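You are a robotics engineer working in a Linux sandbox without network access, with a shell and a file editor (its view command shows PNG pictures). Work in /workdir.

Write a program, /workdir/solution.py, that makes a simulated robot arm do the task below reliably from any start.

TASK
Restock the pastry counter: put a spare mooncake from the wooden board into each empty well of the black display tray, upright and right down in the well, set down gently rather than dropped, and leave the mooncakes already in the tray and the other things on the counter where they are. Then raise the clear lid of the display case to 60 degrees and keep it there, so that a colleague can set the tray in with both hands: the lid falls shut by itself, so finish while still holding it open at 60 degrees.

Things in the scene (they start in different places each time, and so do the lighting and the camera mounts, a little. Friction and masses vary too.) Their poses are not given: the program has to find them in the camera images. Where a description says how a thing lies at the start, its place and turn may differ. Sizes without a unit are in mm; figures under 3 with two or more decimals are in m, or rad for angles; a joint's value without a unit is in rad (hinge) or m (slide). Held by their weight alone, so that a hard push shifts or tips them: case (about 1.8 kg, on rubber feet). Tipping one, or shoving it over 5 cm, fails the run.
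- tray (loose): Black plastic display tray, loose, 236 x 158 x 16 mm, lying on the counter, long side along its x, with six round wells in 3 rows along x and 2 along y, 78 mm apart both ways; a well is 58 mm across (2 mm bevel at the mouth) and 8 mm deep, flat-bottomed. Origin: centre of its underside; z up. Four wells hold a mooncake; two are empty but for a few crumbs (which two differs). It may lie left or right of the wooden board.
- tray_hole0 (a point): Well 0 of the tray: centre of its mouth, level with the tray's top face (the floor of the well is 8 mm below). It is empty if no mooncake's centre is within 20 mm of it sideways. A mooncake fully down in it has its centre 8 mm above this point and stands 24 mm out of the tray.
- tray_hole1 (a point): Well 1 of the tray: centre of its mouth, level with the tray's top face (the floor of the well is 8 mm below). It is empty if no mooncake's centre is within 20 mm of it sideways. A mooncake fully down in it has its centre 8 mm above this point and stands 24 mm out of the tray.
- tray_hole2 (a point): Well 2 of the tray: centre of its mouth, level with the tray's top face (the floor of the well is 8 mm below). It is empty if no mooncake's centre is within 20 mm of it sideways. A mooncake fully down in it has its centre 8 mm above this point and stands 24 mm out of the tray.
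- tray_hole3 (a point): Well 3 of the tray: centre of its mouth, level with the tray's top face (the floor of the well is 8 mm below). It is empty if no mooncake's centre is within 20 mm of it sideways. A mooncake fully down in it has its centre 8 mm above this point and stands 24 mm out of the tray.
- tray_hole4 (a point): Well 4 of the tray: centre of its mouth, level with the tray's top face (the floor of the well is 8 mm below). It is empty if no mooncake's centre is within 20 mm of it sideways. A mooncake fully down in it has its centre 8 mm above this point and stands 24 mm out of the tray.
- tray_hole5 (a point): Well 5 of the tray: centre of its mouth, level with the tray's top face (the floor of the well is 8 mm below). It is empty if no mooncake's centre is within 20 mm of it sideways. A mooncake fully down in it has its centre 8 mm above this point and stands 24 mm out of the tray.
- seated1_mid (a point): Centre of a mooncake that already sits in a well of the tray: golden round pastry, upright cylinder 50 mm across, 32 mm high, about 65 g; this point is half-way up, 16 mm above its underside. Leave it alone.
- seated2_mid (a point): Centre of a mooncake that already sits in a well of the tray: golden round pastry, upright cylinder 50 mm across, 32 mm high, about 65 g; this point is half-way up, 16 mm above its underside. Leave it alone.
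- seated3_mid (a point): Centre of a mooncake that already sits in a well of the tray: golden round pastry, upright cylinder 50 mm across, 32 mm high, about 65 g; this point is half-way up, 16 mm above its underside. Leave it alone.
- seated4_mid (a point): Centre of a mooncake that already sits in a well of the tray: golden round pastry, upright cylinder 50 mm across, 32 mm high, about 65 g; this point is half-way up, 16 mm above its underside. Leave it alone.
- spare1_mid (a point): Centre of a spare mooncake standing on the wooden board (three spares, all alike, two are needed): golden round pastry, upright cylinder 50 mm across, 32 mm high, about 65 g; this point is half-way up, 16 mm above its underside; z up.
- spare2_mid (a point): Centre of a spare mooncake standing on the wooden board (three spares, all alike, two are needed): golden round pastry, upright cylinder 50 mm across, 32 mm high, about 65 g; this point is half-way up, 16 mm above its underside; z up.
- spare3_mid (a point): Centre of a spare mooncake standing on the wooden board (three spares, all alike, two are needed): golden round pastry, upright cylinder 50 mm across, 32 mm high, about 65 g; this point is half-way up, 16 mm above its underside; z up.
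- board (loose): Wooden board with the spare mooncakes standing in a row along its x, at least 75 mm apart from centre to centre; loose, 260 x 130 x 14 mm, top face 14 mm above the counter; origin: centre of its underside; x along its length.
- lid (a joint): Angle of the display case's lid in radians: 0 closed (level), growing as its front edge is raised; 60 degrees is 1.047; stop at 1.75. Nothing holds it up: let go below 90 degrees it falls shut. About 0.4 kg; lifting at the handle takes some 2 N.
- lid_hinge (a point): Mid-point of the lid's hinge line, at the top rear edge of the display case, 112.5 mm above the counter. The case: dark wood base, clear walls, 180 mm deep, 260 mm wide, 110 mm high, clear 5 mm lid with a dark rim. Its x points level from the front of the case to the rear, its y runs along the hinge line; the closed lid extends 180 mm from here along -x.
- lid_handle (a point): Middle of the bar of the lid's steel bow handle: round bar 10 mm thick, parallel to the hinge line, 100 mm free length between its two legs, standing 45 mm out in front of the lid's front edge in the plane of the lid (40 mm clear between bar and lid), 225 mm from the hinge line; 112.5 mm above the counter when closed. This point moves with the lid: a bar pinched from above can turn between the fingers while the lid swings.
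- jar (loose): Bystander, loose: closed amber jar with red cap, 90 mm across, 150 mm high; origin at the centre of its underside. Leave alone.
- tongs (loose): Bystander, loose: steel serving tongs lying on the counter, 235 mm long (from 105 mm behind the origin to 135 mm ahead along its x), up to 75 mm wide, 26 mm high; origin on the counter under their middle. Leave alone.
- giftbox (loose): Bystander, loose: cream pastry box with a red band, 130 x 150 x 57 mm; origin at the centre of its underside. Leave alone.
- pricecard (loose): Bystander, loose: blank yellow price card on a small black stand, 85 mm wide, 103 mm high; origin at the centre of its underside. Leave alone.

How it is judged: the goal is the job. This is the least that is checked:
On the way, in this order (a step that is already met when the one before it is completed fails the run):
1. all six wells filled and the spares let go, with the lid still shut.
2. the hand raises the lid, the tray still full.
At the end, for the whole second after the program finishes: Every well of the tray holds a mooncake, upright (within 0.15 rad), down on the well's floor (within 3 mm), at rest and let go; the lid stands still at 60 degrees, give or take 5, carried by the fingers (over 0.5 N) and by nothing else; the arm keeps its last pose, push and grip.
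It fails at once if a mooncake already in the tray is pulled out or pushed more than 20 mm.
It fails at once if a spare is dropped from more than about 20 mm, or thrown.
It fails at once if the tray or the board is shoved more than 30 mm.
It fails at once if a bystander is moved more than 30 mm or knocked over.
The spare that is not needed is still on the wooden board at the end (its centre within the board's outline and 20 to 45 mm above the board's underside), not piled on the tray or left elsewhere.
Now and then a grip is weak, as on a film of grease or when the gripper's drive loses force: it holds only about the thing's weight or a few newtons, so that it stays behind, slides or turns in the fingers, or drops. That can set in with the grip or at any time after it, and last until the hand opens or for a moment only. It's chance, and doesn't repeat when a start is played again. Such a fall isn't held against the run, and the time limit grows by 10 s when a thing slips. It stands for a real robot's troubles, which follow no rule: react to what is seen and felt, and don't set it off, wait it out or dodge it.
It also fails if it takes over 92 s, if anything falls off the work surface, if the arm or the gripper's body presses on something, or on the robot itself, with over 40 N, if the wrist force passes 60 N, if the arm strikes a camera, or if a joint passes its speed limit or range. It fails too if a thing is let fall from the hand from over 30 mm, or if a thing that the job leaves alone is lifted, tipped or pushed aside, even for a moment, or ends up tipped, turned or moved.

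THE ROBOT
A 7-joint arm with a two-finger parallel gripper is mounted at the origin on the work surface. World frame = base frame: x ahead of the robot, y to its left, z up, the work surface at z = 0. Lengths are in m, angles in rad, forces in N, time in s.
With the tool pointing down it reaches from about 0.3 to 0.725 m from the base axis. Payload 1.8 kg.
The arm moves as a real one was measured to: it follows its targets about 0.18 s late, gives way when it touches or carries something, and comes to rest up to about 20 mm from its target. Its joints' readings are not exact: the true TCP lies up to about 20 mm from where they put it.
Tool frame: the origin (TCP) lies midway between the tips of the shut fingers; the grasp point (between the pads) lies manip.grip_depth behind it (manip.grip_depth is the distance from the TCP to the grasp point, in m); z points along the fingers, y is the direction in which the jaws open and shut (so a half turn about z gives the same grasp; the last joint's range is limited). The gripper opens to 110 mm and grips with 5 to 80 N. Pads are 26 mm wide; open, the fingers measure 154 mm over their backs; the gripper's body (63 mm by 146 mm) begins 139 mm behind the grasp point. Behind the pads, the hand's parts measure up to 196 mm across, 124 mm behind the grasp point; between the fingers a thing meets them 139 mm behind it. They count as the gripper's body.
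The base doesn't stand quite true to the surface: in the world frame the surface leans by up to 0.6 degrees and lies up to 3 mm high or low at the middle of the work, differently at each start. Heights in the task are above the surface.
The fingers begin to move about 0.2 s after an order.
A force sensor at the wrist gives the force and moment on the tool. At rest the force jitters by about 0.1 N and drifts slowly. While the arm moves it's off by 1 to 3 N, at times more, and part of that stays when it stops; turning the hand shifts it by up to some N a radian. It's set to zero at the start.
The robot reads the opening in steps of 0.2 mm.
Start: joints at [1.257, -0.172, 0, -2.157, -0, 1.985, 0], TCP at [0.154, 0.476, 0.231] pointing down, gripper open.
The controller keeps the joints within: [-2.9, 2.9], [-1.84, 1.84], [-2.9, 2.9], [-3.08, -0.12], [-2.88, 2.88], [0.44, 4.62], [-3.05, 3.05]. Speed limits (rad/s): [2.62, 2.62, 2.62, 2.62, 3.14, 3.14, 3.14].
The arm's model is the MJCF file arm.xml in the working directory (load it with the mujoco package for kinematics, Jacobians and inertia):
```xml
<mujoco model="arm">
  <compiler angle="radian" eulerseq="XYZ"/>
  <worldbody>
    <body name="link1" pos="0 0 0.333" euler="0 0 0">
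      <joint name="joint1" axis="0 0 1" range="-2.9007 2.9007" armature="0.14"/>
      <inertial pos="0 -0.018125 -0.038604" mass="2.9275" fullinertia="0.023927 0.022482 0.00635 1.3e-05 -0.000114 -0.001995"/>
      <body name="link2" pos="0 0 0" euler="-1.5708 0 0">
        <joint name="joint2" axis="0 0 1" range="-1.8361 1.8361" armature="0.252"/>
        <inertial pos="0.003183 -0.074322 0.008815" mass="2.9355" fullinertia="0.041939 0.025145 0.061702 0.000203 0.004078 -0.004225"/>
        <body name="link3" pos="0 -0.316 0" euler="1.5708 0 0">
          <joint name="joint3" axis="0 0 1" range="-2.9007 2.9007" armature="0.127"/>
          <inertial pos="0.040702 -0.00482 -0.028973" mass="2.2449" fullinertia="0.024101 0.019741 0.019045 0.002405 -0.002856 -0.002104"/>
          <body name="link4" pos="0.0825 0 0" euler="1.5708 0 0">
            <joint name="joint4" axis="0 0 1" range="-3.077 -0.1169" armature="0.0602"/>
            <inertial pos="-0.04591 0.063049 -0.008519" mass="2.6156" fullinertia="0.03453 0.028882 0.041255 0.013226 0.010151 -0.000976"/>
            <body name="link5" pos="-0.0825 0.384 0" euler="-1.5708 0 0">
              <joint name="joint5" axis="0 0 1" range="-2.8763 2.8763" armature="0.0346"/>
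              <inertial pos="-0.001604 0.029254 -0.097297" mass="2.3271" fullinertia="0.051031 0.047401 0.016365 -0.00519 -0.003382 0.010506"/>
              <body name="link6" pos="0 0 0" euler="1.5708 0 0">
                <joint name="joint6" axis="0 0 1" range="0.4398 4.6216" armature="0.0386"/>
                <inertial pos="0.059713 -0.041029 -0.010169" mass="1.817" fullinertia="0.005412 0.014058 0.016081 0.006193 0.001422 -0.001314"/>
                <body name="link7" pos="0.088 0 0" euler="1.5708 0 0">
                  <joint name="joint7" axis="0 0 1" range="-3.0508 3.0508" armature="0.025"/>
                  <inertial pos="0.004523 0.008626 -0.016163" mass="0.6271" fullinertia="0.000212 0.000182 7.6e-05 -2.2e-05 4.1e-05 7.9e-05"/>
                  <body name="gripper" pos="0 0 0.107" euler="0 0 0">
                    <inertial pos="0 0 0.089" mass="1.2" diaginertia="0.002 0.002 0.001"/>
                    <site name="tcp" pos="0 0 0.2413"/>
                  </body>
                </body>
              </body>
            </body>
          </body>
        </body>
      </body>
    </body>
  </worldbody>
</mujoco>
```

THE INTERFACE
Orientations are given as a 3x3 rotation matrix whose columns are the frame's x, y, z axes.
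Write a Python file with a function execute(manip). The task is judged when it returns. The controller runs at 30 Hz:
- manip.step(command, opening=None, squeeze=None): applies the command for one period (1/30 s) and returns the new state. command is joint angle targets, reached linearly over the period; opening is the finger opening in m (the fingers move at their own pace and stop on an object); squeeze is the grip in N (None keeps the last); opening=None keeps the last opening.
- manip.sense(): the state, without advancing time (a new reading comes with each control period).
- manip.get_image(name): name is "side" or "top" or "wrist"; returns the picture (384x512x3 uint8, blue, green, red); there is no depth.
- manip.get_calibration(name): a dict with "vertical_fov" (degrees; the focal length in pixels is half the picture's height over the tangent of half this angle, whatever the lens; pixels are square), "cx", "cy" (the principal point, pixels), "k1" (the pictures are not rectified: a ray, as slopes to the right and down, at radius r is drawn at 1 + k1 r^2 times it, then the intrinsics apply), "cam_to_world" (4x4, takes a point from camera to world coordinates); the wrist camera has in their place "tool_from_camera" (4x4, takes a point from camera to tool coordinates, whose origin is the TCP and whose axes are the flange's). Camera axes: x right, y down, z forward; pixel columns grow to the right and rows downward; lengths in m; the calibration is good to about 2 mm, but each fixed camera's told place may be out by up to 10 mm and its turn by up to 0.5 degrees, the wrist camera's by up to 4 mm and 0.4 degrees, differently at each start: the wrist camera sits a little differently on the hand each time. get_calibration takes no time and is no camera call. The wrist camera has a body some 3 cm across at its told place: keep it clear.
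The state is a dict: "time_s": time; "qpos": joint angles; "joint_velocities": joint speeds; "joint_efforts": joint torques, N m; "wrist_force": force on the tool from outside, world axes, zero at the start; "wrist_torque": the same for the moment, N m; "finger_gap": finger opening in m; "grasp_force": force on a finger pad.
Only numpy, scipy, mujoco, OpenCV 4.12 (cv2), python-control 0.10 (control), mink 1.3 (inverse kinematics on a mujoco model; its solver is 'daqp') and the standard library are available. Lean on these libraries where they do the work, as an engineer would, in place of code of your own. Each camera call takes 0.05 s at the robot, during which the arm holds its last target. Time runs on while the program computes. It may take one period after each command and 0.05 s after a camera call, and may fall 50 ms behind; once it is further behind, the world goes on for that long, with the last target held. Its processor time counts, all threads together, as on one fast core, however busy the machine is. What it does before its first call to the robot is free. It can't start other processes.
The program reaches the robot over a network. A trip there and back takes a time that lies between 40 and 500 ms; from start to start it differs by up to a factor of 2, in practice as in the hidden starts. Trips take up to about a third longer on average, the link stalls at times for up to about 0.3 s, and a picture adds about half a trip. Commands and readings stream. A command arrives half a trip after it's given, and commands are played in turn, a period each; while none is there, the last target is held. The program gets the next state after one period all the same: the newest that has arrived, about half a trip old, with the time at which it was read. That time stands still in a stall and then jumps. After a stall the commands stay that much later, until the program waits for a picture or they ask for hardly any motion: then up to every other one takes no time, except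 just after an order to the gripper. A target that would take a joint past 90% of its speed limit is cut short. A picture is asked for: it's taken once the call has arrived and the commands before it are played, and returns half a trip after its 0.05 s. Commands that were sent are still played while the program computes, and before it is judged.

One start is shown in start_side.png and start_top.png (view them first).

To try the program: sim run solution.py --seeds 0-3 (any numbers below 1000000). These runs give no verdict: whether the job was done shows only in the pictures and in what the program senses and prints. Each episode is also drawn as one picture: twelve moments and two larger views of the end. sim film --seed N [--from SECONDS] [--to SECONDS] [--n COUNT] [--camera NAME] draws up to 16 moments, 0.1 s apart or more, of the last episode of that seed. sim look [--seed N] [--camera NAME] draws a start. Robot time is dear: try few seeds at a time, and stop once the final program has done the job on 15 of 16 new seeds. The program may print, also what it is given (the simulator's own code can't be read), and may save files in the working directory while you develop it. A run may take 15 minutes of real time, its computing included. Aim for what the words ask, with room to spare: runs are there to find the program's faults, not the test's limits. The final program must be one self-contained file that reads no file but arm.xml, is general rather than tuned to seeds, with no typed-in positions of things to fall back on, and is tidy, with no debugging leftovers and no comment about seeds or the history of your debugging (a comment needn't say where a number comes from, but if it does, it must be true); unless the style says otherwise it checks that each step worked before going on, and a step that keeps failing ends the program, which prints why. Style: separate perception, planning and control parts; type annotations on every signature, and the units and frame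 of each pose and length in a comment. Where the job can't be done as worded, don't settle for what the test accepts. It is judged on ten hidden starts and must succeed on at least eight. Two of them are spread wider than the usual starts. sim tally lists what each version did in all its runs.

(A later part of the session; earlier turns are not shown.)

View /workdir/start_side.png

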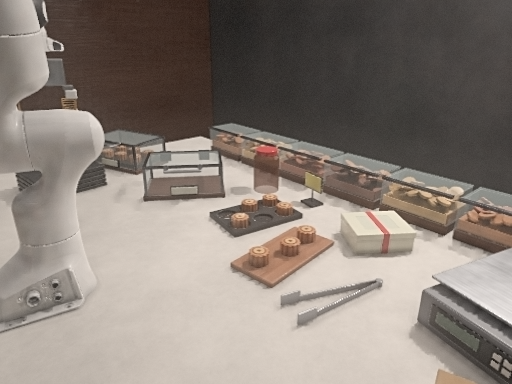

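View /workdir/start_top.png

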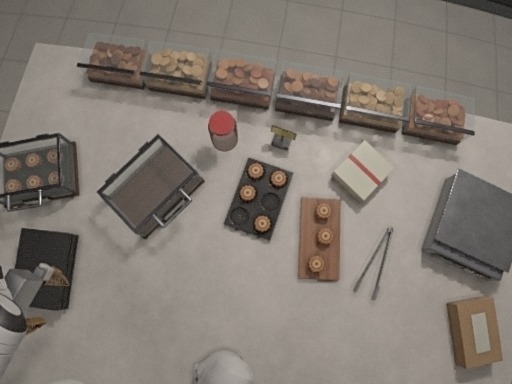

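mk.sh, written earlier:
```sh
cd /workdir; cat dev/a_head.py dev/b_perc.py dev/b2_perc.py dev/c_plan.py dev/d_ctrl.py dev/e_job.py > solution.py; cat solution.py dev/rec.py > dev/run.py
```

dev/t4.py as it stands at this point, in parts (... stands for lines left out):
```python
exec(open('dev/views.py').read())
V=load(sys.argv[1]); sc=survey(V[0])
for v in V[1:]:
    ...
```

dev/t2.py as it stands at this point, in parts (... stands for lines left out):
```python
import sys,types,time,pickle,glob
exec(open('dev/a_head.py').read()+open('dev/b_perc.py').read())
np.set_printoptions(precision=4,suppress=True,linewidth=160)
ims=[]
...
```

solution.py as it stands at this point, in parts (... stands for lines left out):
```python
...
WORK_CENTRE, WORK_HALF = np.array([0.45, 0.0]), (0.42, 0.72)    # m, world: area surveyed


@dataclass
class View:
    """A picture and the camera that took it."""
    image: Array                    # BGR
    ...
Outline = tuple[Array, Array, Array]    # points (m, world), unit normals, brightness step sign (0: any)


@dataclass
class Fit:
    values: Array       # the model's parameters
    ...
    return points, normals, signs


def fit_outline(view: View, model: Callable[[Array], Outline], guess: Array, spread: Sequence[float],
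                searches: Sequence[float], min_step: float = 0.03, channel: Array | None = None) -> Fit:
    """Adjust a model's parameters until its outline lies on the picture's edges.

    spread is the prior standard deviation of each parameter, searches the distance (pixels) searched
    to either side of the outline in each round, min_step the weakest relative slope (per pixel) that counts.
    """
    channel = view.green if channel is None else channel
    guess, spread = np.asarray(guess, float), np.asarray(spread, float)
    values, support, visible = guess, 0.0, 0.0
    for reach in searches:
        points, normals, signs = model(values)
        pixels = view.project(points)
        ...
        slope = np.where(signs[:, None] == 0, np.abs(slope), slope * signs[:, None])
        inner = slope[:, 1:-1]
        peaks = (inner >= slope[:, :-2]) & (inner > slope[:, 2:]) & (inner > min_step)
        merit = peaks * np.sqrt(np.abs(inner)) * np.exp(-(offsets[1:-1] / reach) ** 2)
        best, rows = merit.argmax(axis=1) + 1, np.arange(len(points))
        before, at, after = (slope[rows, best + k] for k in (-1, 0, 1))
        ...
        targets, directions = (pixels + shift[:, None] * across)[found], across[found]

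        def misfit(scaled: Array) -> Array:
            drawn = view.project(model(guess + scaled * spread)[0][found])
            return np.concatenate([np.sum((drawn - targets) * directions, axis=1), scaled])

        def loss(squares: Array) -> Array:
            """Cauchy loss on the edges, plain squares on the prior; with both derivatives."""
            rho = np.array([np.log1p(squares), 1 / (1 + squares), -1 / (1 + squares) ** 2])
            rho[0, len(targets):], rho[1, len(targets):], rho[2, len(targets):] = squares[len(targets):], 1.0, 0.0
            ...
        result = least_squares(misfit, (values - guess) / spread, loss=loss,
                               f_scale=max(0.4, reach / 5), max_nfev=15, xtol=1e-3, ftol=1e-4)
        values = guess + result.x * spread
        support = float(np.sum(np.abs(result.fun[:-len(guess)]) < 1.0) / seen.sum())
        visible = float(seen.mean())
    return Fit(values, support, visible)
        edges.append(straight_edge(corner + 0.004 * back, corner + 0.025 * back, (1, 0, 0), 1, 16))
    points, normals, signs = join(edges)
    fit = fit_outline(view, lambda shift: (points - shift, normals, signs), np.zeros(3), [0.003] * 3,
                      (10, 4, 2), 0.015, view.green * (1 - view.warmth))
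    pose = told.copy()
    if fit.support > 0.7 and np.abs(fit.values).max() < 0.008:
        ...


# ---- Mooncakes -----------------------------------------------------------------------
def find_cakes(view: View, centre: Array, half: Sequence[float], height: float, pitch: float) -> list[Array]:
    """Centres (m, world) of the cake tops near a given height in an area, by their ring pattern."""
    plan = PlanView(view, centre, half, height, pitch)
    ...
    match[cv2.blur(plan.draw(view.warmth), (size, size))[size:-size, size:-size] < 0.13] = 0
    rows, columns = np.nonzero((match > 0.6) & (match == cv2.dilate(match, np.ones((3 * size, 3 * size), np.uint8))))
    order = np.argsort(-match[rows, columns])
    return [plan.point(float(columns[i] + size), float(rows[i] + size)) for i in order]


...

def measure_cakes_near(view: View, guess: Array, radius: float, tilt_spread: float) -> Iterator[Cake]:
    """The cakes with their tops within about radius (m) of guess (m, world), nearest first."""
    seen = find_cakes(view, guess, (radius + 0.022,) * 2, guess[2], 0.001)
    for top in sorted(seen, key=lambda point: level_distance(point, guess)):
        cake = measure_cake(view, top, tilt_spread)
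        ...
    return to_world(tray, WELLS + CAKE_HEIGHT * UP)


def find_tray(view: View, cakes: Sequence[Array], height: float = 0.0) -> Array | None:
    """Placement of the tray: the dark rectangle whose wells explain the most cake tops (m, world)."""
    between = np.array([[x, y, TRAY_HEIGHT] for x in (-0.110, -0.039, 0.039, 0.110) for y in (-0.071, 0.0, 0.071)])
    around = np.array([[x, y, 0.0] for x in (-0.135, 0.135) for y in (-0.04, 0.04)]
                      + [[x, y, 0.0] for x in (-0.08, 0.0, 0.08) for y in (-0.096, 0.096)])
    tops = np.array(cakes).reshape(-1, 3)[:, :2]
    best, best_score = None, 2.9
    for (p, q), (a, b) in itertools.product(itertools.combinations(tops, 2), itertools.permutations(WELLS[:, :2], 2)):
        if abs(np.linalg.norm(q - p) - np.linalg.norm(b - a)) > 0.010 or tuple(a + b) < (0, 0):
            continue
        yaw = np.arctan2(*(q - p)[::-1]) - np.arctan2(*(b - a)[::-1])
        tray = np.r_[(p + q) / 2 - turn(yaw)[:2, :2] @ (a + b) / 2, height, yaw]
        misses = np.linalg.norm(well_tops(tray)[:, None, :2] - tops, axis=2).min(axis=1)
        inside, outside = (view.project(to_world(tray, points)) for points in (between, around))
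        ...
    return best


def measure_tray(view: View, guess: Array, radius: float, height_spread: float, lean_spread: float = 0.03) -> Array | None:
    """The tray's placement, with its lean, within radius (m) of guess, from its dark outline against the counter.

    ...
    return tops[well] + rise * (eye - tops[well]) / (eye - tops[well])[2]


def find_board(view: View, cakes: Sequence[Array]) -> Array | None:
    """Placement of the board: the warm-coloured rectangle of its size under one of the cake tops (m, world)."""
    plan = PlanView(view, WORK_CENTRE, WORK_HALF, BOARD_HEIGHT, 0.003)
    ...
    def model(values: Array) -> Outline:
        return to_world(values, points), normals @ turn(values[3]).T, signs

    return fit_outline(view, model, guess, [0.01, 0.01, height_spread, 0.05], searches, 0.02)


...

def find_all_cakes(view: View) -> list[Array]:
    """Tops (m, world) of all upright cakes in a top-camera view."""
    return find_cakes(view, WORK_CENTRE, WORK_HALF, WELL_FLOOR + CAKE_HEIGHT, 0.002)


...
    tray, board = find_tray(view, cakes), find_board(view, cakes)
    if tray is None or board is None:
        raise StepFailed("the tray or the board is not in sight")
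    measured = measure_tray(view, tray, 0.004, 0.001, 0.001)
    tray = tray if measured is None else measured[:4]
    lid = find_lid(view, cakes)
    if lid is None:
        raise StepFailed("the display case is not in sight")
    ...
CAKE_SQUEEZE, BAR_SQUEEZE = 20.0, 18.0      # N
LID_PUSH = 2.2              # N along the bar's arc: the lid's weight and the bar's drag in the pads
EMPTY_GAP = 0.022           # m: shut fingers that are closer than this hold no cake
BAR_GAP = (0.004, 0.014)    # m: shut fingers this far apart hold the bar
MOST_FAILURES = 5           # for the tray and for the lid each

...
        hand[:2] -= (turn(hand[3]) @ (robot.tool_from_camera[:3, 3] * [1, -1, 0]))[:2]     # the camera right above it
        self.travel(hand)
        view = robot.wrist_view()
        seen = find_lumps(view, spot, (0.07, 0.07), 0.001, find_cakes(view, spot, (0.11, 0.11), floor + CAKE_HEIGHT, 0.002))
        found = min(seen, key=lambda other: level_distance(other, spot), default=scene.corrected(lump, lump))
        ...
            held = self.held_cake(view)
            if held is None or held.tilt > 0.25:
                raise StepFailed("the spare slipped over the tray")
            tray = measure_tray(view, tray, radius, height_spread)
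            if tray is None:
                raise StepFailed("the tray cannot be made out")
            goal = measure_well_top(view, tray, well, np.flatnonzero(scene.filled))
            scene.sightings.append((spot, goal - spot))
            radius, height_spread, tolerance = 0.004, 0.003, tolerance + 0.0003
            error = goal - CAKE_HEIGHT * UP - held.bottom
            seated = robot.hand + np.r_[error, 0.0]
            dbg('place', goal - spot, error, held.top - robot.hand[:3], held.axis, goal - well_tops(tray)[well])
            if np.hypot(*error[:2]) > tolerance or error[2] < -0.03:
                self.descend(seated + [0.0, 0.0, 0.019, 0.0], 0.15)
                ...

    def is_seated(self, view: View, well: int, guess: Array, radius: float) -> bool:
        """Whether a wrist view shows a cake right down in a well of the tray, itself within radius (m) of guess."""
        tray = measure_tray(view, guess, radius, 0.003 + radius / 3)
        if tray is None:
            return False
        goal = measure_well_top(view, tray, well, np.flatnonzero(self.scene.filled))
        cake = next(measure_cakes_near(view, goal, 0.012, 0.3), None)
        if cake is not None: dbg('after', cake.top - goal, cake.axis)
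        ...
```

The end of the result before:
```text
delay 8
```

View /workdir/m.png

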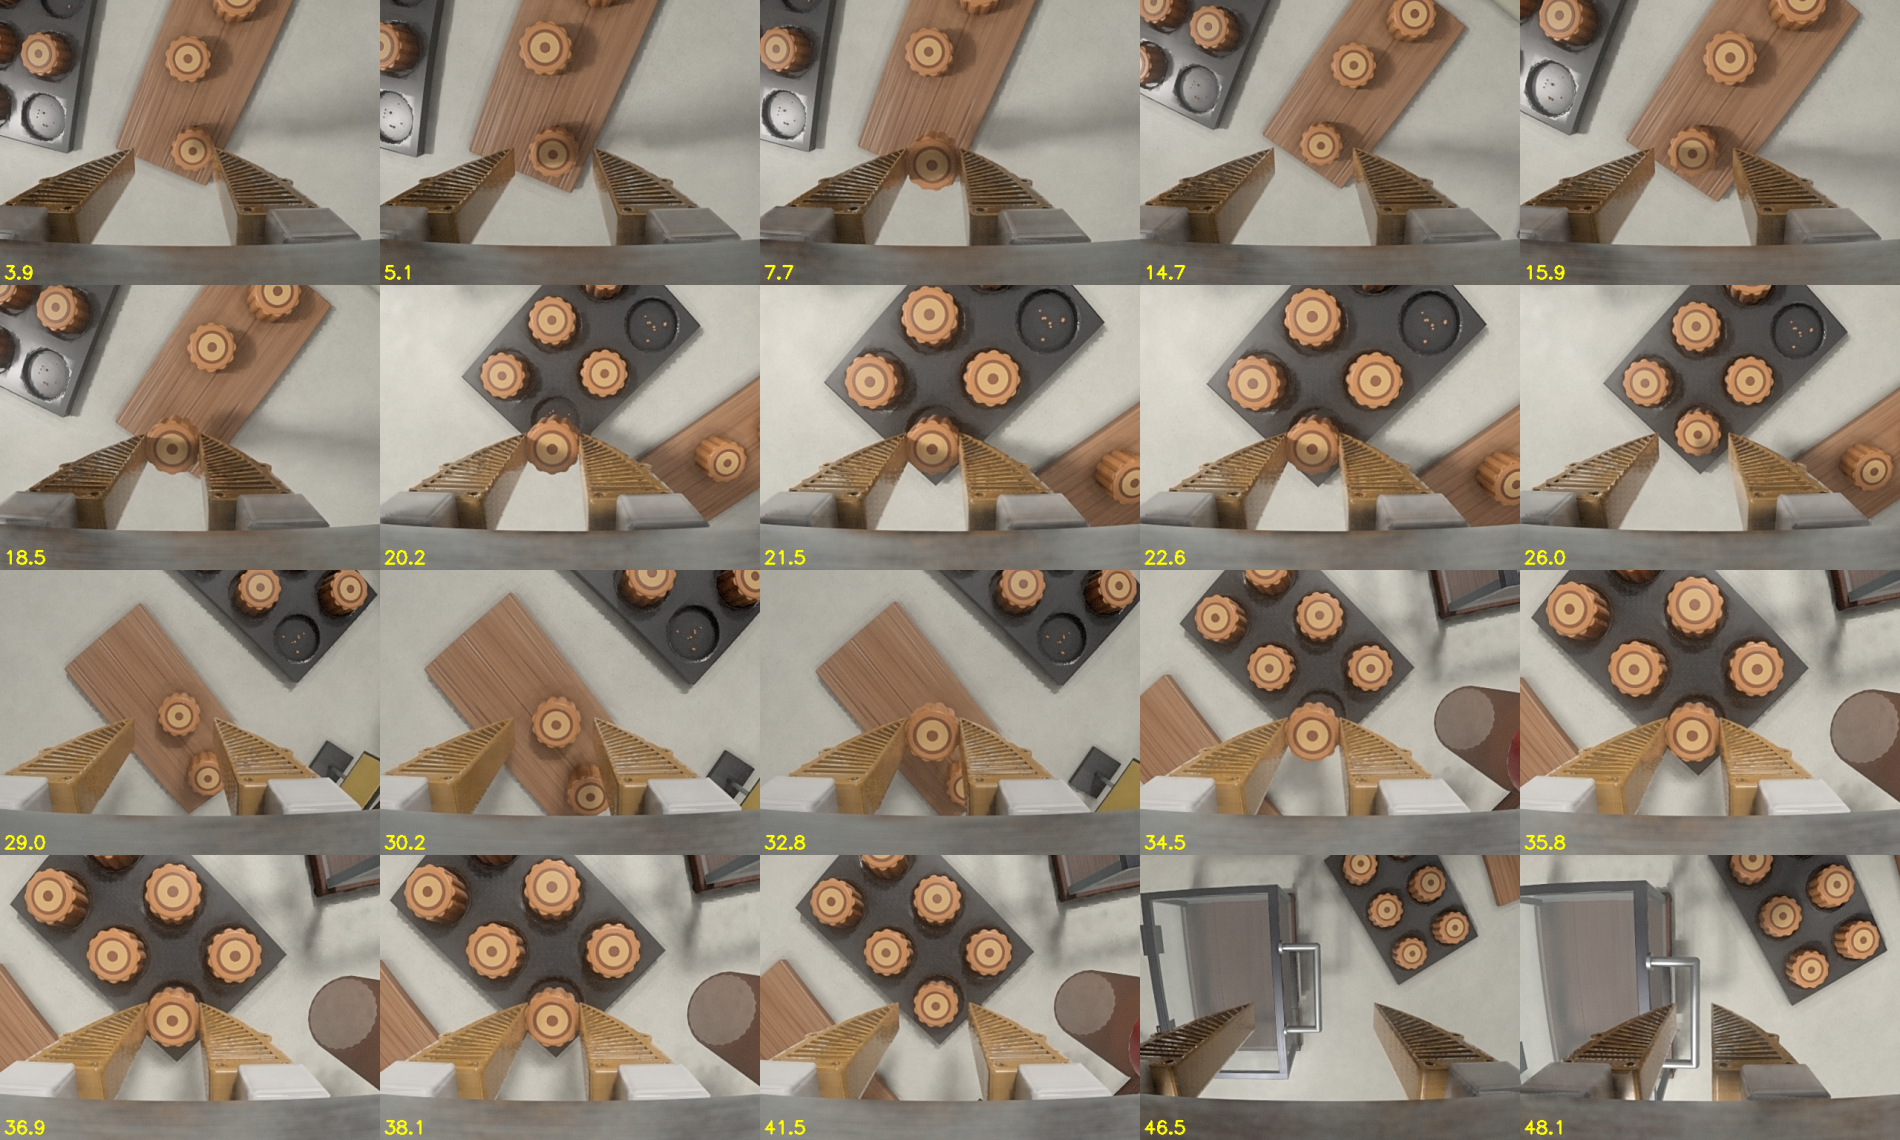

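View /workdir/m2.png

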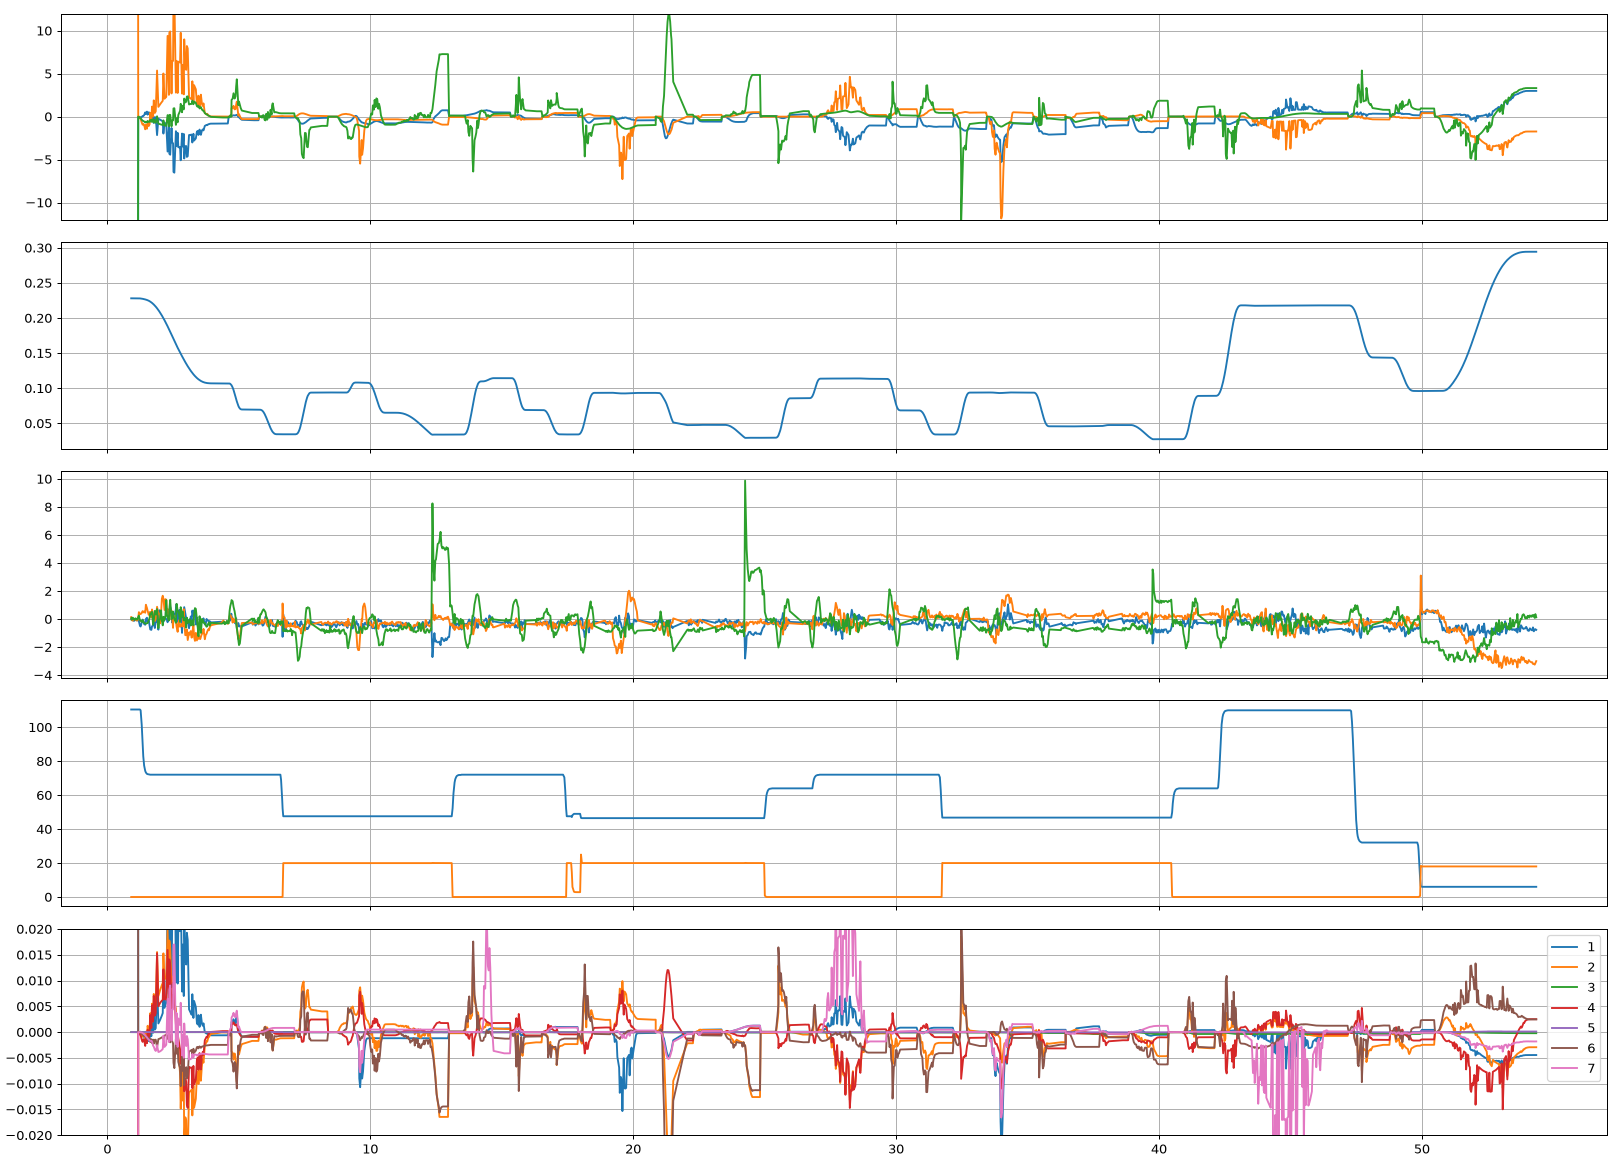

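```bash
cd /workdir; cat > dev/t7.py <<'E'
exec(open('dev/views.py').read())
np.set_printoptions(precision=2)
_f=fit_outline
last={}
def fit_outline(view,model,*a,**k):
    r=_f(view,model,*a,**k); last['p']=model(r.values)[0]; last['r']=r; return r
V=load('331575'); sc=survey(V[0]); ims=[]
for v in V[2:4]:
    g=v.T[:3,3]+[0,0,.015 if v.s['finger_gap']<.05 else -.016]
    cs=find_cakes(v,g,(.036,.036),g[2],.001);print(cs); measure_cake(v,cs[0] if cs else g,.3);print(last['r'])
    im=cv2.resize(v.image,None,fx=5,fy=5,interpolation=cv2.INTER_CUBIC); dots(im,v,last['p'],(0,255,255),5); ims.append(im[700:1340,800:1600])
t=sc.tray+[.003,-.016,.005,0];o=[]
for v in V[14:18]:
    v.hide(v.T[:3,3]+np.array([[x,y,z] for x in(-.025,.025) for y in(-.025,.025) for z in(-.013,.019)]))
    t=measure_tray(v,t,.004,.003);print(v.t,t*1e3,last['r'].support,last['r'].visible)
    im=cv2.resize(v.image,None,fx=2,fy=2,interpolation=cv2.INTER_CUBIC); dots(im,v,last['p'],(0,255,255),2); o.append(im[:640,:800])
cv2.imwrite('m.png',np.vstack([np.hstack(ims),np.hstack(o[1:3])]))
E
python dev/t7.py
```

View /workdir/m.png

```text
[]
Fit(values=array([ 0.44, -0.2 ,  0.05, -0.02, -0.  ]), support=1.0, visible=1.0)
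[]
Fit(values=array([ 0.44, -0.21,  0.11, -0.  , -0.01]), support=1.0, visible=0.9652777777777778)
34.8333 [527.85  28.36   5.82 -39.09  -8.38   6.45] 0.8333333333333334 0.5833333333333334
36.2 [526.69  29.96   5.18 -34.72 -11.22  -2.37] 0.8051948051948052 0.5347222222222222
37.3667 [524.84  29.68   3.78 -27.89 -19.84 -15.64] 1.0 0.5486111111111112
38.4333 [523.84  26.07   7.53 -11.38 -20.2  -52.91] 0.726027397260274 0.5069444444444444
```

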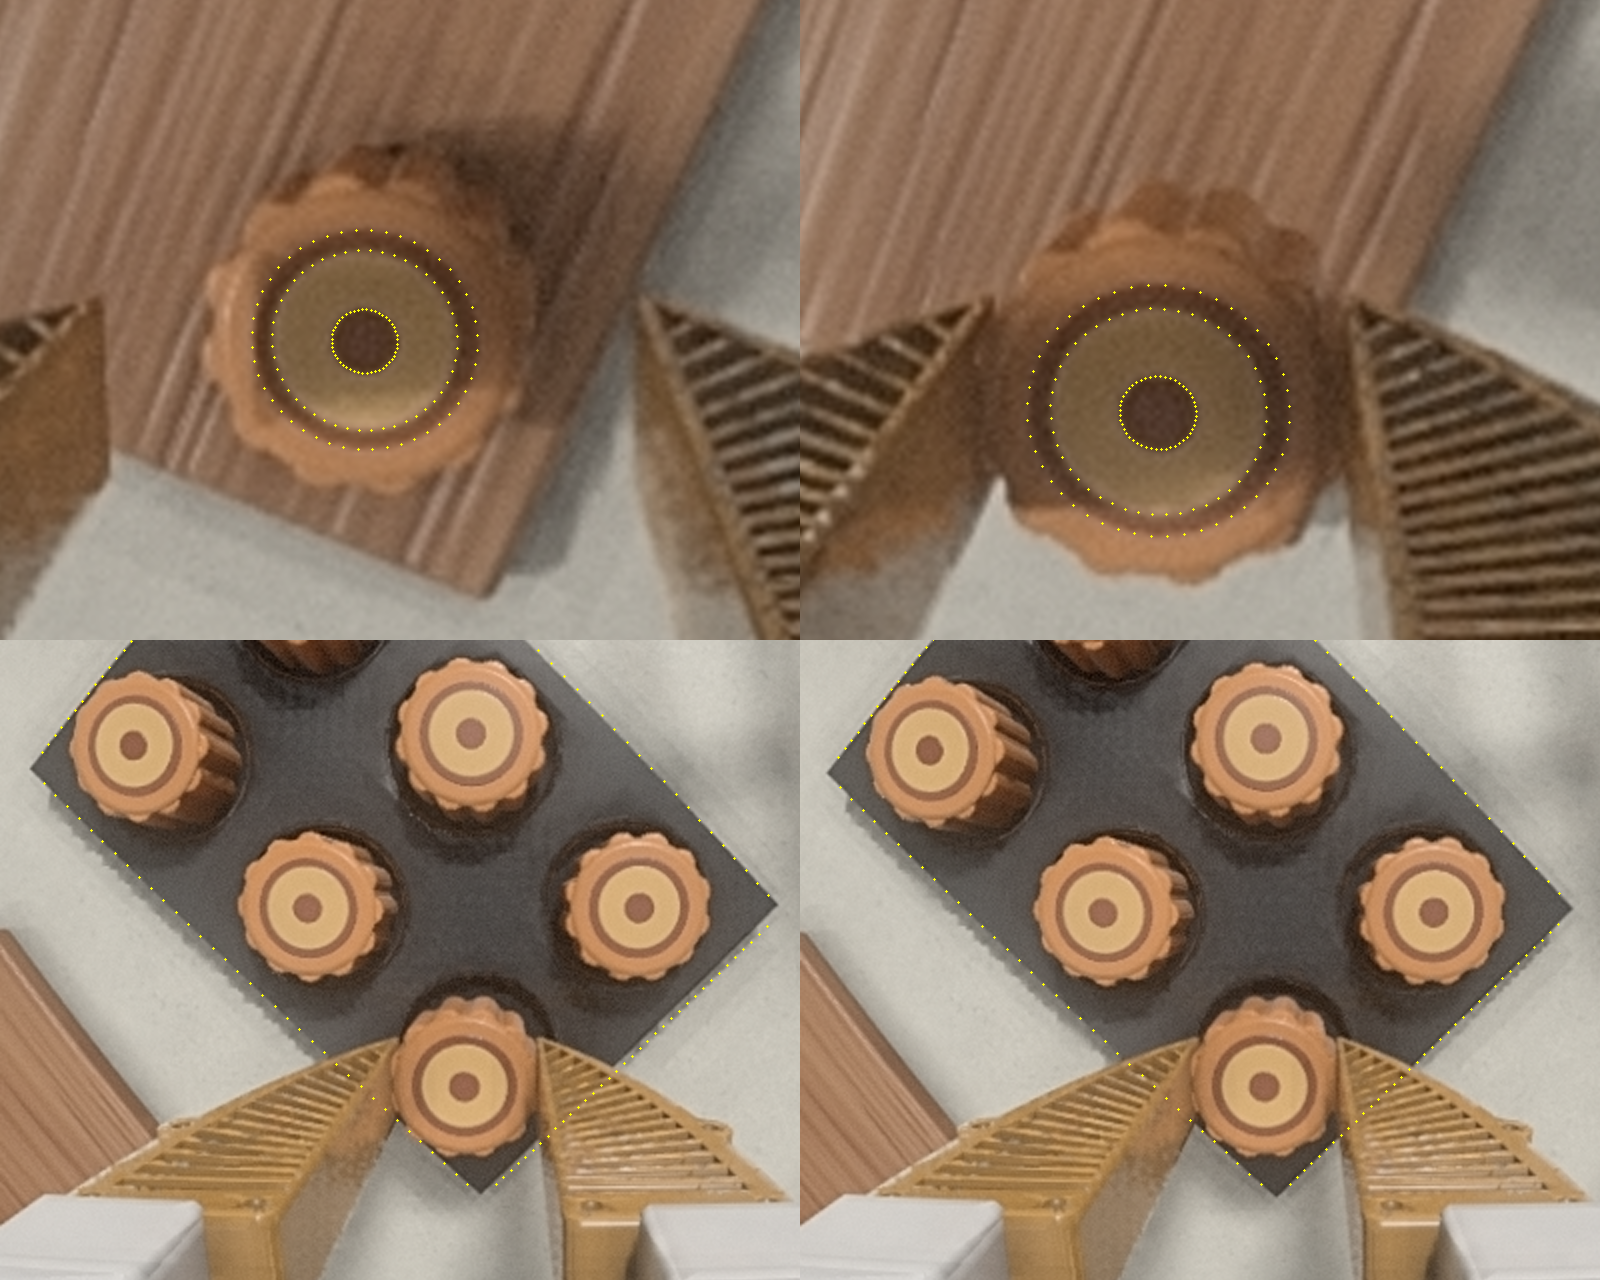

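```bash
cd /workdir; python - <<'E'
s=open('dev/b_perc.py').read()
a=s.index("def fit_outline"); b=s.index("    channel = view.green if")
s=s[:a]+'''def fit_outline(view: View, model: Callable[[Array], Outline], guess: Array, spread: Sequence[float],
                searches: Sequence[float], min_step: float = 0.03, boldness: float = 0.5, channel: Array | None = None,
                anchors: Callable[[Array], Array] | None = None) -> Fit:
    """Adjust a model's parameters until its outline lies on the picture's edges.

    spread is the prior standard deviation of each parameter and searches the distance (pixels) searched
    to either side of the outline in each round. min_step is the weakest relative slope (per pixel) that
    counts as an edge; the higher boldness, the more a strong edge is preferred to a near one. anchors
    gives further misfits (weighed as pixels) to keep small.
    """
'''+s[b:]
s=s.replace("merit = peaks * np.sqrt(np.abs(inner)) *","merit = peaks * np.abs(inner) ** boldness *")
s=s.replace('''            drawn = view.project(model(guess + scaled * spread)[0][found])
            return np.concatenate([np.sum((drawn - targets) * directions, axis=1), scaled])
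''','''            trial = guess + scaled * spread
            edges = np.sum((view.project(model(trial)[0][found]) - targets) * directions, axis=1)
            return np.concatenate([edges, scaled, [] if anchors is None else anchors(trial)])
''').replace("plain squares on the prior;","plain squares on the rest;").replace("result.fun[:-len(guess)]","result.fun[:len(targets)]")
s=s.replace("0.015, view.green * (1 - view.warmth))","min_step=0.015, channel=view.green * (1 - view.warmth))")
s=s.replace("searches, 0.02)","searches, min_step=0.02)")
a=s.index("def find_cakes"); b=s.index("@dataclass\nclass Cake")
s=s[:a]+'''def find_cakes(view: View, centre: Array, half: Sequence[float], height: float, pitch: float,
               least_match: float = 0.4) -> list[Array]:
    """Likely centres (m, world) of cake tops near a given height in an area, by their ring pattern, best first."""
    def detail(picture: Array) -> Array:
        """The picture without its soft shadows."""
        return picture - cv2.GaussianBlur(picture, (0, 0), 0.004 / pitch)

    plan = PlanView(view, centre, half, height, pitch)
    size = round(0.018 / pitch)
    fine = (np.arange(4 * (4 * size + 1)) - 8 * size - 1.5) * pitch / 4
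    pattern = np.array([-0.55, 0.0, -0.55, -0.25], np.float32)[np.digitize(np.hypot(*np.meshgrid(fine, fine)), CAKE_RINGS)]
    pattern = cv2.resize(pattern, None, fx=0.25, fy=0.25, interpolation=cv2.INTER_AREA)
    pattern = detail(cv2.GaussianBlur(pattern, (0, 0), 0.0012 / pitch))[size:-size, size:-size]
    disc = cv2.getStructuringElement(cv2.MORPH_ELLIPSE, pattern.shape).astype(np.float32)
    match = cv2.matchTemplate(detail(plan.draw(view.brightness)), pattern, cv2.TM_CCOEFF_NORMED, mask=disc)
    match[~np.isfinite(match) | (cv2.blur(plan.draw(view.warmth), (size, size))[size:-size, size:-size] < 0.1)] = 0
    rows, columns = np.nonzero((match > least_match) & (match == cv2.dilate(match, np.ones((2 * size + 1,) * 2, np.uint8))))
    order = np.argsort(-match[rows, columns])
    return [plan.point(float(columns[i] + size), float(rows[i] + size)) for i in order]


'''+s[b:]
a=s.index("def measure_tray"); b=s.index("def find_board")
s=s[:a]+'''def measure_tray(view: View, guess: Array, seated: Sequence[bool], radius: float, spread: float) -> Array | None:
    """The tray's placement, with its lean, in a wrist view: from its dark outline and the cakes in the seated wells.

    It is looked for within radius (m) of the placement guess, whose height is trusted to spread (m).
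    """
    guess = np.pad(guess, (0, 6 - len(guess)))
    eye = to_local(guess, view.pose[:3, 3])
    edges = []
    for axis, side in itertools.product((0, 1), (-1, 1)):
        normal, along = side * np.eye(3)[axis], np.eye(3)[1 - axis] * (TRAY_HALF[1 - axis] - 0.008)
        wall_in_sight = eye @ normal > TRAY_HALF[axis]
        middle = normal * TRAY_HALF[axis] + (0.0 if wall_in_sight else TRAY_HEIGHT) * UP
        edges.append(straight_edge(middle - along, middle + along, normal, 1, 36))
    points, normals, signs = join(edges)

    def model(values: Array) -> Outline:
        return to_world(values, points), normals @ turn(values[3]).T, signs

    # Roughly: the shift at which the outline is dark inside and the cakes in sight are in their wells.
    steps = np.arange(-radius, radius + 1e-6, 0.004)
    shifts = np.array([[x, y, 0.0] for x in steps for y in steps])
    outline, outward, _ = (part[::3] for part in model(guess))
    inside, outside = (view.project(outline + side * 0.005 * outward + shifts[:, None]) for side in (-1, 1))
    contrast = np.clip(sample(view.brightness, outside) - sample(view.brightness, inside), -0.5, 1.0)
    scores = np.sum(contrast * (view.sees(inside) & view.sees(outside) & (sample(view.warmth, inside) < 0.15)), axis=1)
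    spots = well_tops(guess)[seated]
    rings = np.array(find_cakes(view, guess, (0.11 + radius,) * 2, spots[0, 2], 0.002)).reshape(-1, 3)
    misses = np.linalg.norm((spots[:, None] + shifts[:, None, None] - rings)[..., :2], axis=3)    # shift, well, ring
    best = np.argmax(scores + 5 * np.exp(-(misses / 0.008) ** 2).sum(axis=(1, 2)))
    guess[:3] += shifts[best]

    cakes = {well: measure_cake(view, rings[ring], 0.05) for well, ring in zip(*np.nonzero(misses[best] < 0.012))}
    wells = [well for well, cake in cakes.items() if cake is not None]
    tops = np.array([cakes[well].top for well in wells]).reshape(-1, 3)
    if wells:
        guess[:3] += np.median(tops - well_tops(guess)[seated][wells], axis=0)
    fit = fit_outline(view, model, guess, [0.01, 0.01, spread, 0.05, 0.02, 0.02], (8, 3, 1.5), min_step=0.06, boldness=2.0,
                      anchors=lambda values: ((well_tops(values)[seated][wells] - tops) / (0.0008, 0.0008, 0.0005)).ravel())
    return fit.values if len(wells) >= 3 or fit.support * fit.visible > 0.3 - 0.07 * len(wells) else None


'''+s[b:]
s=s.replace('''    best, best_score = None, 2.9
''','''    best, best_score = None, 2.9
''').replace("def find_tray(view: View, cakes: Sequence[Array], height: float = 0.0)","def find_tray(view: View, cakes: Sequence[Array])").replace("(a + b) / 2, height, yaw]","(a + b) / 2, 0.0, yaw]")
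s=s.replace("find_cakes(view, guess, (radius + 0.022,) * 2, guess[2], 0.001)","find_cakes(view, guess, (radius + 0.02,) * 2, guess[2], 0.001, 0.3)")
open('dev/b_perc.py','w').write(s)
s=open('dev/b2_perc.py').read()
s=s.replace("""    measured = measure_tray(view, tray, 0.004, 0.001, 0.001)
    tray = tray if measured is None else measured[:4]
""","").replace("CAKE_HEIGHT, 0.002)","CAKE_HEIGHT, 0.002, 0.6)")
open('dev/b2_perc.py','w').write(s)
s=open('dev/e_job.py').read()
s=s.replace("measure_tray(view, tray, radius, height_spread)","measure_tray(view, tray, scene.filled, radius, height_spread)")
s=s.replace("measure_tray(view, guess, radius, 0.003 + radius / 3)","measure_tray(view, guess, self.scene.filled, radius, 0.003 + radius / 3)")
s=s.replace("measure_well_top(view, tray, well, np.flatnonzero(scene.filled))","well_tops(tray)[well]").replace("measure_well_top(view, tray, well, np.flatnonzero(self.scene.filled))","well_tops(tray)[well]")
s=s.replace(", held.axis, goal - well_tops(tray)[well])",", held.axis, tray[4:])").replace("BAR_GAP = (0.004, 0.014)","BAR_GAP = (0.003, 0.014)")
open('dev/e_job.py','w').write(s)
E
sh dev/mk.sh; cat > dev/t8.py <<'E'
exec(open('dev/views.py').read())
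_f=fit_outline
last={}
def fit_outline(view,model,*a,**k):
    r=_f(view,model,*a,**k); last['r']=r; last['a']=k.get('anchors'); return r
import re
src=open('solution.py').read(); a=src.index('def find_cakes'); exec(src[a:src.index('@dataclass\nclass Cake')].replace('    return [plan','    last["m"]=match[rows,columns][order]\n    return [plan'))
rng=np.random.default_rng(0)
for f in sorted(glob.glob('data/r_*')):
    key=f[7:-4]; V=load(key); find_all_cakes(V[0]); m=last['m']; sc=survey(V[0]); print(key,(m*100).round().astype(int),len(sc.spares),sum(sc.filled),[o.height for o in sc.furniture[2:]])
    hm=[]
    for v in V[1:]:
        if v.name!='wrist':continue
        if .04<v.s['finger_gap']<.05:
            c=next(measure_cakes_near(v,v.T[:3,3]+[0,0,.015],.014,.3),None); hm.append((int(last['m'][0]*100),round(last['r'].support,2)) if c else None)
            v.hide(v.T[:3,3]+np.array([[x,y,z] for x in(-.025,.025) for y in(-.025,.025) for z in(-.013,.019)]))
        if not lies_on(sc.tray,TRAY_HALF,v.T[:3,3],.02):continue
        R=[];t0=time.process_time()
        for i in range(3):
            t=measure_tray(v,sc.tray+[.005,-.01,.005,0]+rng.uniform(-1,1,4)*[.02,.02,.012,.02],sc.filled,.044,.02)
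            if t is None: print('   FAIL',v.t);continue
            w=well_tops(t);R.append(w[np.argmin(np.linalg.norm(w-v.T[:3,3],axis=1))])
        an=last['a'](t).reshape(-1,3)*[.8,.8,.5]
        if len(sys.argv)>1 or np.ptp(R,0).max()>.0005 or last['r'].support<.7 or len(an)<2: print('  ',round(v.t,1),v.T[2,3].round(3),np.mean(R,0)*1e3,np.ptp(R,0)*1e3,round(last['r'].support,2),round(last['r'].visible,2),len(an),abs(an).max(0),round((time.process_time()-t0)/3,2))
    print('   held',min(x[0] if x else -1 for x in hm),min(x[1] if x else -1 for x in hm))
E
python dev/t8.py 1
```

```text
283585 [88 87 87 86 84 84 77 61] 3 4 [0.15, 0.057, 0.103, 0.103, 0.103, 0.103]
   9.8 0.093 [ 373.  -384.3   44.1] [0. 0. 0.] 1.0 0.6 3 [0.7 0.3 0.7] 0.12
   10.9 0.044 [ 373.5 -381.9   43.6] [0. 0. 0.] 1.0 0.51 3 [0.8 0.2 0.8] 0.11
   14.4 0.085 [ 372.9 -383.7   43.5] [0. 0. 0.] 1.0 0.68 3 [0.7 0.4 0.7] 0.09
   23.0 0.091 [ 450.5 -369.8   45. ] [0.  0.  0.1] 0.98 0.72 4 [0.4 0.3 0.7] 0.14
   24.1 0.044 [ 451.2 -367.6   45.1] [0. 0. 0.] 1.0 0.64 4 [0.5 0.4 0.7] 0.14
   25.0 0.045 [ 451.5 -367.6   45.3] [0. 0. 0.] 1.0 0.66 4 [0.7 0.3 0.8] 0.13
   28.0 0.087 [ 450.7 -369.6   45. ] [0. 0. 0.] 1.0 0.78 4 [0.4 0.2 0.7] 0.13
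   held 83 0.99
303195 [89 89 87 86 86 86 85 73] 3 4 [0.15, 0.057, 0.103]
   10.5 0.094 [ 409.5 -345.7   42.6] [0. 0. 0.] 1.0 0.68 4 [1.1 0.4 0.7] 0.13
   11.8 0.042 [ 410.3 -343.6   42.7] [0. 0. 0.] 1.0 0.66 4 [0.9 0.5 0.4] 0.13
   12.7 0.043 [ 410.3 -343.5   42.6] [0. 0. 0.] 1.0 0.66 4 [1.  0.4 0.6] 0.13
   15.8 0.083 [ 409.7 -345.1   42.3] [0. 0. 0.] 1.0 0.77 4 [1.1 0.4 0.7] 0.13
   24.1 0.09 [ 348.4 -297.3   42.1] [0. 0. 0.] 1.0 0.58 3 [0.8 0.5 0.5] 0.11
   25.5 0.042 [ 349.1 -295.3   42.1] [0. 0. 0.] 1.0 0.53 3 [0.7 0.6 0.4] 0.11
   26.4 0.042 [ 349.3 -295.3   42.1] [0. 0. 0.] 1.0 0.53 3 [0.8 0.6 0.5] 0.11
   29.5 0.083 [ 348.4 -297.    42.1] [0. 0. 0.] 1.0 0.69 3 [0.9 0.6 0.4] 0.11
   held 84 0.99
308559 [89 88 86 84 84 82 77] 3 4 [0.15, 0.057, 0.103, 0.103]
   10.2 0.096 [445.2 -79.   49.3] [0. 0. 0.] 1.0 0.56 3 [0.7 0.9 0.9] 0.16
   11.3 0.048 [444.9 -76.9  48.9] [0. 0. 0.] 1.0 0.49 3 [0.6 0.8 0.8] 0.15
   12.2 0.049 [445.  -76.8  48.9] [0. 0. 0.] 1.0 0.51 3 [0.6 0.9 0.9] 0.12
   15.2 0.09 [445.2 -78.8  48.6] [0. 0. 0.] 1.0 0.68 3 [0.7 0.8 0.9] 0.13
   23.4 0.097 [435.9   2.5  48.4] [0. 0. 0.] 1.0 0.58 3 [0.9 1.1 0.8] 0.12
   24.6 0.049 [435.    4.2  48.5] [0. 0. 0.] 1.0 0.51 3 [0.7 0.8 0.7] 0.14
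   25.5 0.049 [435.1   4.3  48.5] [0. 0. 0.] 1.0 0.52 3 [0.7 0.9 0.9] 0.12
   28.6 0.089 [435.7   2.7  48.4] [0. 0. 0.] 1.0 0.69 3 [0.9 1.  0.9] 0.12
   held 83 0.99
309805 [89 88 85 84 83 81 79 67 65] 3 4 [0.15, 0.057, 0.103]
   10.6 0.098 [ 311.  -318.3   46.1] [0. 0. 0.] 1.0 0.6 4 [1.  0.8 0.4] 0.12
   11.9 0.042 [ 311.8 -316.2   46.1] [0. 0. 0.] 1.0 0.5 4 [1.  0.8 0.3] 0.13
   12.8 0.044 [ 311.9 -316.4   46.2] [0. 0. 0.] 1.0 0.51 4 [1.  0.9 0.3] 0.14
   15.7 0.09 [ 311.1 -317.9   46.1] [0. 0. 0.] 1.0 0.69 4 [1.1 0.8 0.6] 0.14
   24.7 0.094 [ 471.8 -390.    47. ] [0.  0.  0.1] 1.0 0.68 3 [0.7 1.2 0.3] 0.15
   25.9 0.037 [ 472.3 -387.4   47.5] [0.  0.3 0.1] 0.98 0.62 3 [0.6 0.8 0.5] 0.14
   26.8 0.041 [ 472.2 -387.6   47.7] [0. 0. 0.] 1.0 0.6 3 [0.6 0.7 0.4] 0.12
   30.0 0.087 [ 471.9 -389.5   47.4] [0.  0.1 0. ] 1.0 0.83 3 [0.8 1.1 0.4] 0.13
   held 82 0.99
310190 [89 86 82 80 79 79 78 72 71] 3 4 [0.15, 0.057, 0.103]
   11.1 0.09 [559.8  27.9  45.6] [0. 0. 0.] 1.0 0.67 3 [0.6 0.8 0.4] 0.13
   12.3 0.046 [559.   29.6  45.8] [0. 0. 0.] 1.0 0.6 3 [0.6 0.8 0.3] 0.13
   15.5 0.087 [559.8  28.   45.8] [0. 0. 0.] 1.0 0.74 3 [0.5 0.8 0.4] 0.12
   23.8 0.094 [478.5 -49.7  44.5] [0. 0. 0.] 1.0 0.55 3 [0.7 0.4 0.2] 0.12
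   25.1 0.044 [477.9 -47.6  44.3] [0. 0. 0.] 1.0 0.47 3 [0.7 0.4 0.2] 0.14
   28.2 0.085 [478.3 -49.5  44. ] [0. 0. 0.] 1.0 0.65 3 [0.7 0.5 0.1] 0.13
   held 83 0.99
310638 [91 90 83 81 81 80 79] 3 4 [0.15, 0.057, 0.103, 0.103, 0.103]
   11.3 0.093 [521.5 -71.3  45.5] [0. 0. 0.] 1.0 0.58 3 [0.4 0.8 0.8] 0.12
   12.6 0.046 [521.2 -69.4  45.5] [0. 0. 0.] 1.0 0.51 3 [0.5 0.8 0.6] 0.13
   16.0 0.087 [521.6 -71.   45.3] [0. 0. 0.] 1.0 0.69 3 [0.4 0.8 0.8] 0.14
   25.2 0.093 [599.5 -75.   46.1] [0. 0. 0.] 1.0 0.69 4 [1.1 0.7 0.8] 0.16
   26.7 0.047 [599.3 -73.1  46.2] [0. 0. 0.] 1.0 0.64 4 [0.9 0.7 0.5] 0.15
   27.7 0.047 [599.2 -73.1  46.2] [0. 0. 0.] 1.0 0.63 4 [1.1 0.6 0.7] 0.14
   31.0 0.088 [599.5 -74.7  46.1] [0. 0. 0.] 1.0 0.76 4 [1.  0.7 0.6] 0.14
   held 82 0.99
311075 [87 87 87 86 84 84 82 68] 3 4 [0.15, 0.057, 0.103, 0.103, 0.103]
   10.4 0.095 [ 519.7 -397.6   47.3] [0.1 0.  0. ] 1.0 0.66 3 [0.8 0.7 0.6] 0.14
   11.6 0.049 [ 520.7 -395.6   46.4] [0.1 0.1 0.2] 0.98 0.66 3 [0.3 1.2 0.4] 0.15
   12.7 0.049 [ 520.7 -395.6   46.6] [0.1 0.1 0. ] 0.99 0.64 3 [0.2 1.  0.2] 0.13
   16.1 0.088 [ 520.2 -397.2   47.1] [0. 0. 0.] 1.0 0.81 3 [0.3 0.7 0.4] 0.15
   25.1 0.095 [ 447.7 -312.6   47. ] [0. 0. 0.] 1.0 0.7 3 [0.4 0.6 0.4] 0.13
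   26.5 0.047 [ 448.  -310.8   47.3] [0. 0. 0.] 1.0 0.65 3 [0.5 0.8 0.2] 0.11
   29.8 0.088 [ 447.7 -312.3   47.2] [0. 0. 0.] 1.0 0.77 3 [0.5 0.6 0.3] 0.11
   held 84 1.0
313980 [91 89 83 80 79 78 72] 3 4 [0.15, 0.057, 0.103, 0.103]
   11.2 0.111 [ 617.6 -299.9   44.7] [0.  0.1 0.2] 0.99 0.68 3 [0.8 0.9 0.6] 0.12
   12.7 0.041 [ 617.8 -296.8   45.5] [0.  0.2 0.1] 0.98 0.64 3 [0.3 1.1 0.8] 0.14
   13.7 0.041 [ 618.1 -296.7   45.7] [0.  0.  0.1] 1.0 0.65 3 [0.4 1.1 0.8] 0.15
   16.8 0.085 [ 617.6 -298.4   45.1] [0.  0.1 0.2] 0.92 0.82 3 [0.8 1.  1.1] 0.15
   23.9 0.114 [ 617.6 -299.9   46.6] [0. 0. 0.] 0.99 0.85 3 [0.5 0.5 0.7] 0.15
   34.2 0.091 [ 537.3 -298.7   46.2] [0. 0. 0.] 1.0 0.72 3 [1.1 0.4 0.4] 0.13
   35.4 0.046 [ 537.9 -296.8   46. ] [0. 0. 0.] 0.98 0.62 3 [0.9 0.4 0.3] 0.12
   38.6 0.087 [ 537.4 -298.4   46.3] [0. 0. 0.] 1.0 0.79 3 [1.1 0.5 0.6] 0.12
   held 81 0.99
321972 [92 91 87 83 83 80 74 73] 3 4 [0.15, 0.057, 0.103, 0.103, 0.103]
   9.7 0.088 [ 488.5 -283.2   42.7] [0. 0. 0.] 1.0 0.72 4 [0.8 0.6 0.7] 0.18
   10.8 0.043 [ 488.7 -281.2   42.7] [0. 0. 0.] 0.99 0.62 4 [0.9 0.7 0.8] 0.11
   11.8 0.043 [ 488.8 -281.3   42.7] [0. 0. 0.] 1.0 0.62 4 [0.8 0.6 0.6] 0.16
   12.7 0.043 [ 488.7 -281.2   42.8] [0. 0. 0.] 0.99 0.62 4 [0.9 0.8 0.8] 0.13
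   15.9 0.082 [ 488.3 -282.8   42.7] [0. 0. 0.] 1.0 0.76 4 [0.9 0.7 0.6] 0.12
   24.3 0.089 [ 412.1 -266.9   41.8] [0. 0. 0.] 1.0 0.57 3 [0.3 0.4 0.2] 0.11
   25.5 0.042 [ 412.5 -264.8   41.3] [0. 0. 0.] 1.0 0.48 3 [0.5 0.6 0.4] 0.12
   26.4 0.042 [ 412.5 -264.9   41.5] [0. 0. 0.] 0.97 0.49 3 [0.3 0.5 0.2] 0.12
   29.5 0.082 [ 412.  -266.4   41.4] [0. 0. 0.] 1.0 0.67 3 [0.5 0.5 0.3] 0.11
   held 84 0.99
327483 [92 87 83 81 78 77 74] 3 4 [0.15, 0.057, 0.103, 0.103]
   10.1 0.095 [ 431.8 -174.8   49.7] [0. 0. 0.] 1.0 0.57 3 [0.9 0.8 0.5] 0.15
   11.3 0.049 [ 431.8 -172.9   49.5] [0. 0. 0.] 1.0 0.49 3 [0.9 0.9 0.3] 0.14
   14.3 0.089 [ 431.7 -174.5   49.3] [0. 0. 0.] 1.0 0.67 3 [0.9 0.8 0.2] 0.15
   21.9 0.097 [ 509.7 -183.4   49.3] [0. 0. 0.] 1.0 0.67 4 [0.9 0.5 0.9] 0.16
   23.1 0.048 [ 509.7 -181.6   50. ] [0. 0. 0.] 0.96 0.62 4 [1.4 0.6 1. ] 0.15
   26.1 0.09 [ 509.4 -183.3   49.4] [0. 0. 0.] 1.0 0.76 4 [0.8 0.6 0.8] 0.11
   held 83 0.99
331575 [90 89 86 85 84 83 74 71 66] 3 4 [0.15, 0.057, 0.103]
   20.5 0.093 [444.   -4.   45.4] [0. 0. 0.] 1.0 0.56 3 [1.  0.5 0.8] 0.15
   21.9 0.048 [443.7  -2.1  46. ] [0. 0. 0.] 1.0 0.49 3 [0.6 0.7 0.4] 0.14
   23.0 0.048 [443.6  -1.9  46. ] [0. 0. 0.] 1.0 0.49 3 [0.8 0.6 0.6] 0.17
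   26.3 0.086 [444.3  -3.6  45.8] [0. 0. 0.] 1.0 0.68 3 [0.8 0.7 0.6] 0.14
   34.8 0.094 [602.1 -12.2  45.3] [0. 0. 0.] 1.0 0.59 3 [0.2 0.8 0.3] 0.14
   36.2 0.046 [601.4 -10.5  45.5] [0. 0. 0.] 1.0 0.54 3 [0.5 0.9 0.2] 0.15
   37.4 0.046 [601.4 -10.5  45.5] [0. 0. 0.] 1.0 0.54 3 [0.5 0.9 0.3] 0.13
   38.4 0.048 [601.4 -10.6  45.5] [0. 0. 0.] 1.0 0.51 3 [0.4 0.9 0.3] 0.14
   41.8 0.089 [601.8 -12.2  45.6] [0. 0. 0.] 1.0 0.69 3 [0.5 1.  0.3] 0.11
   held 84 1.0
```

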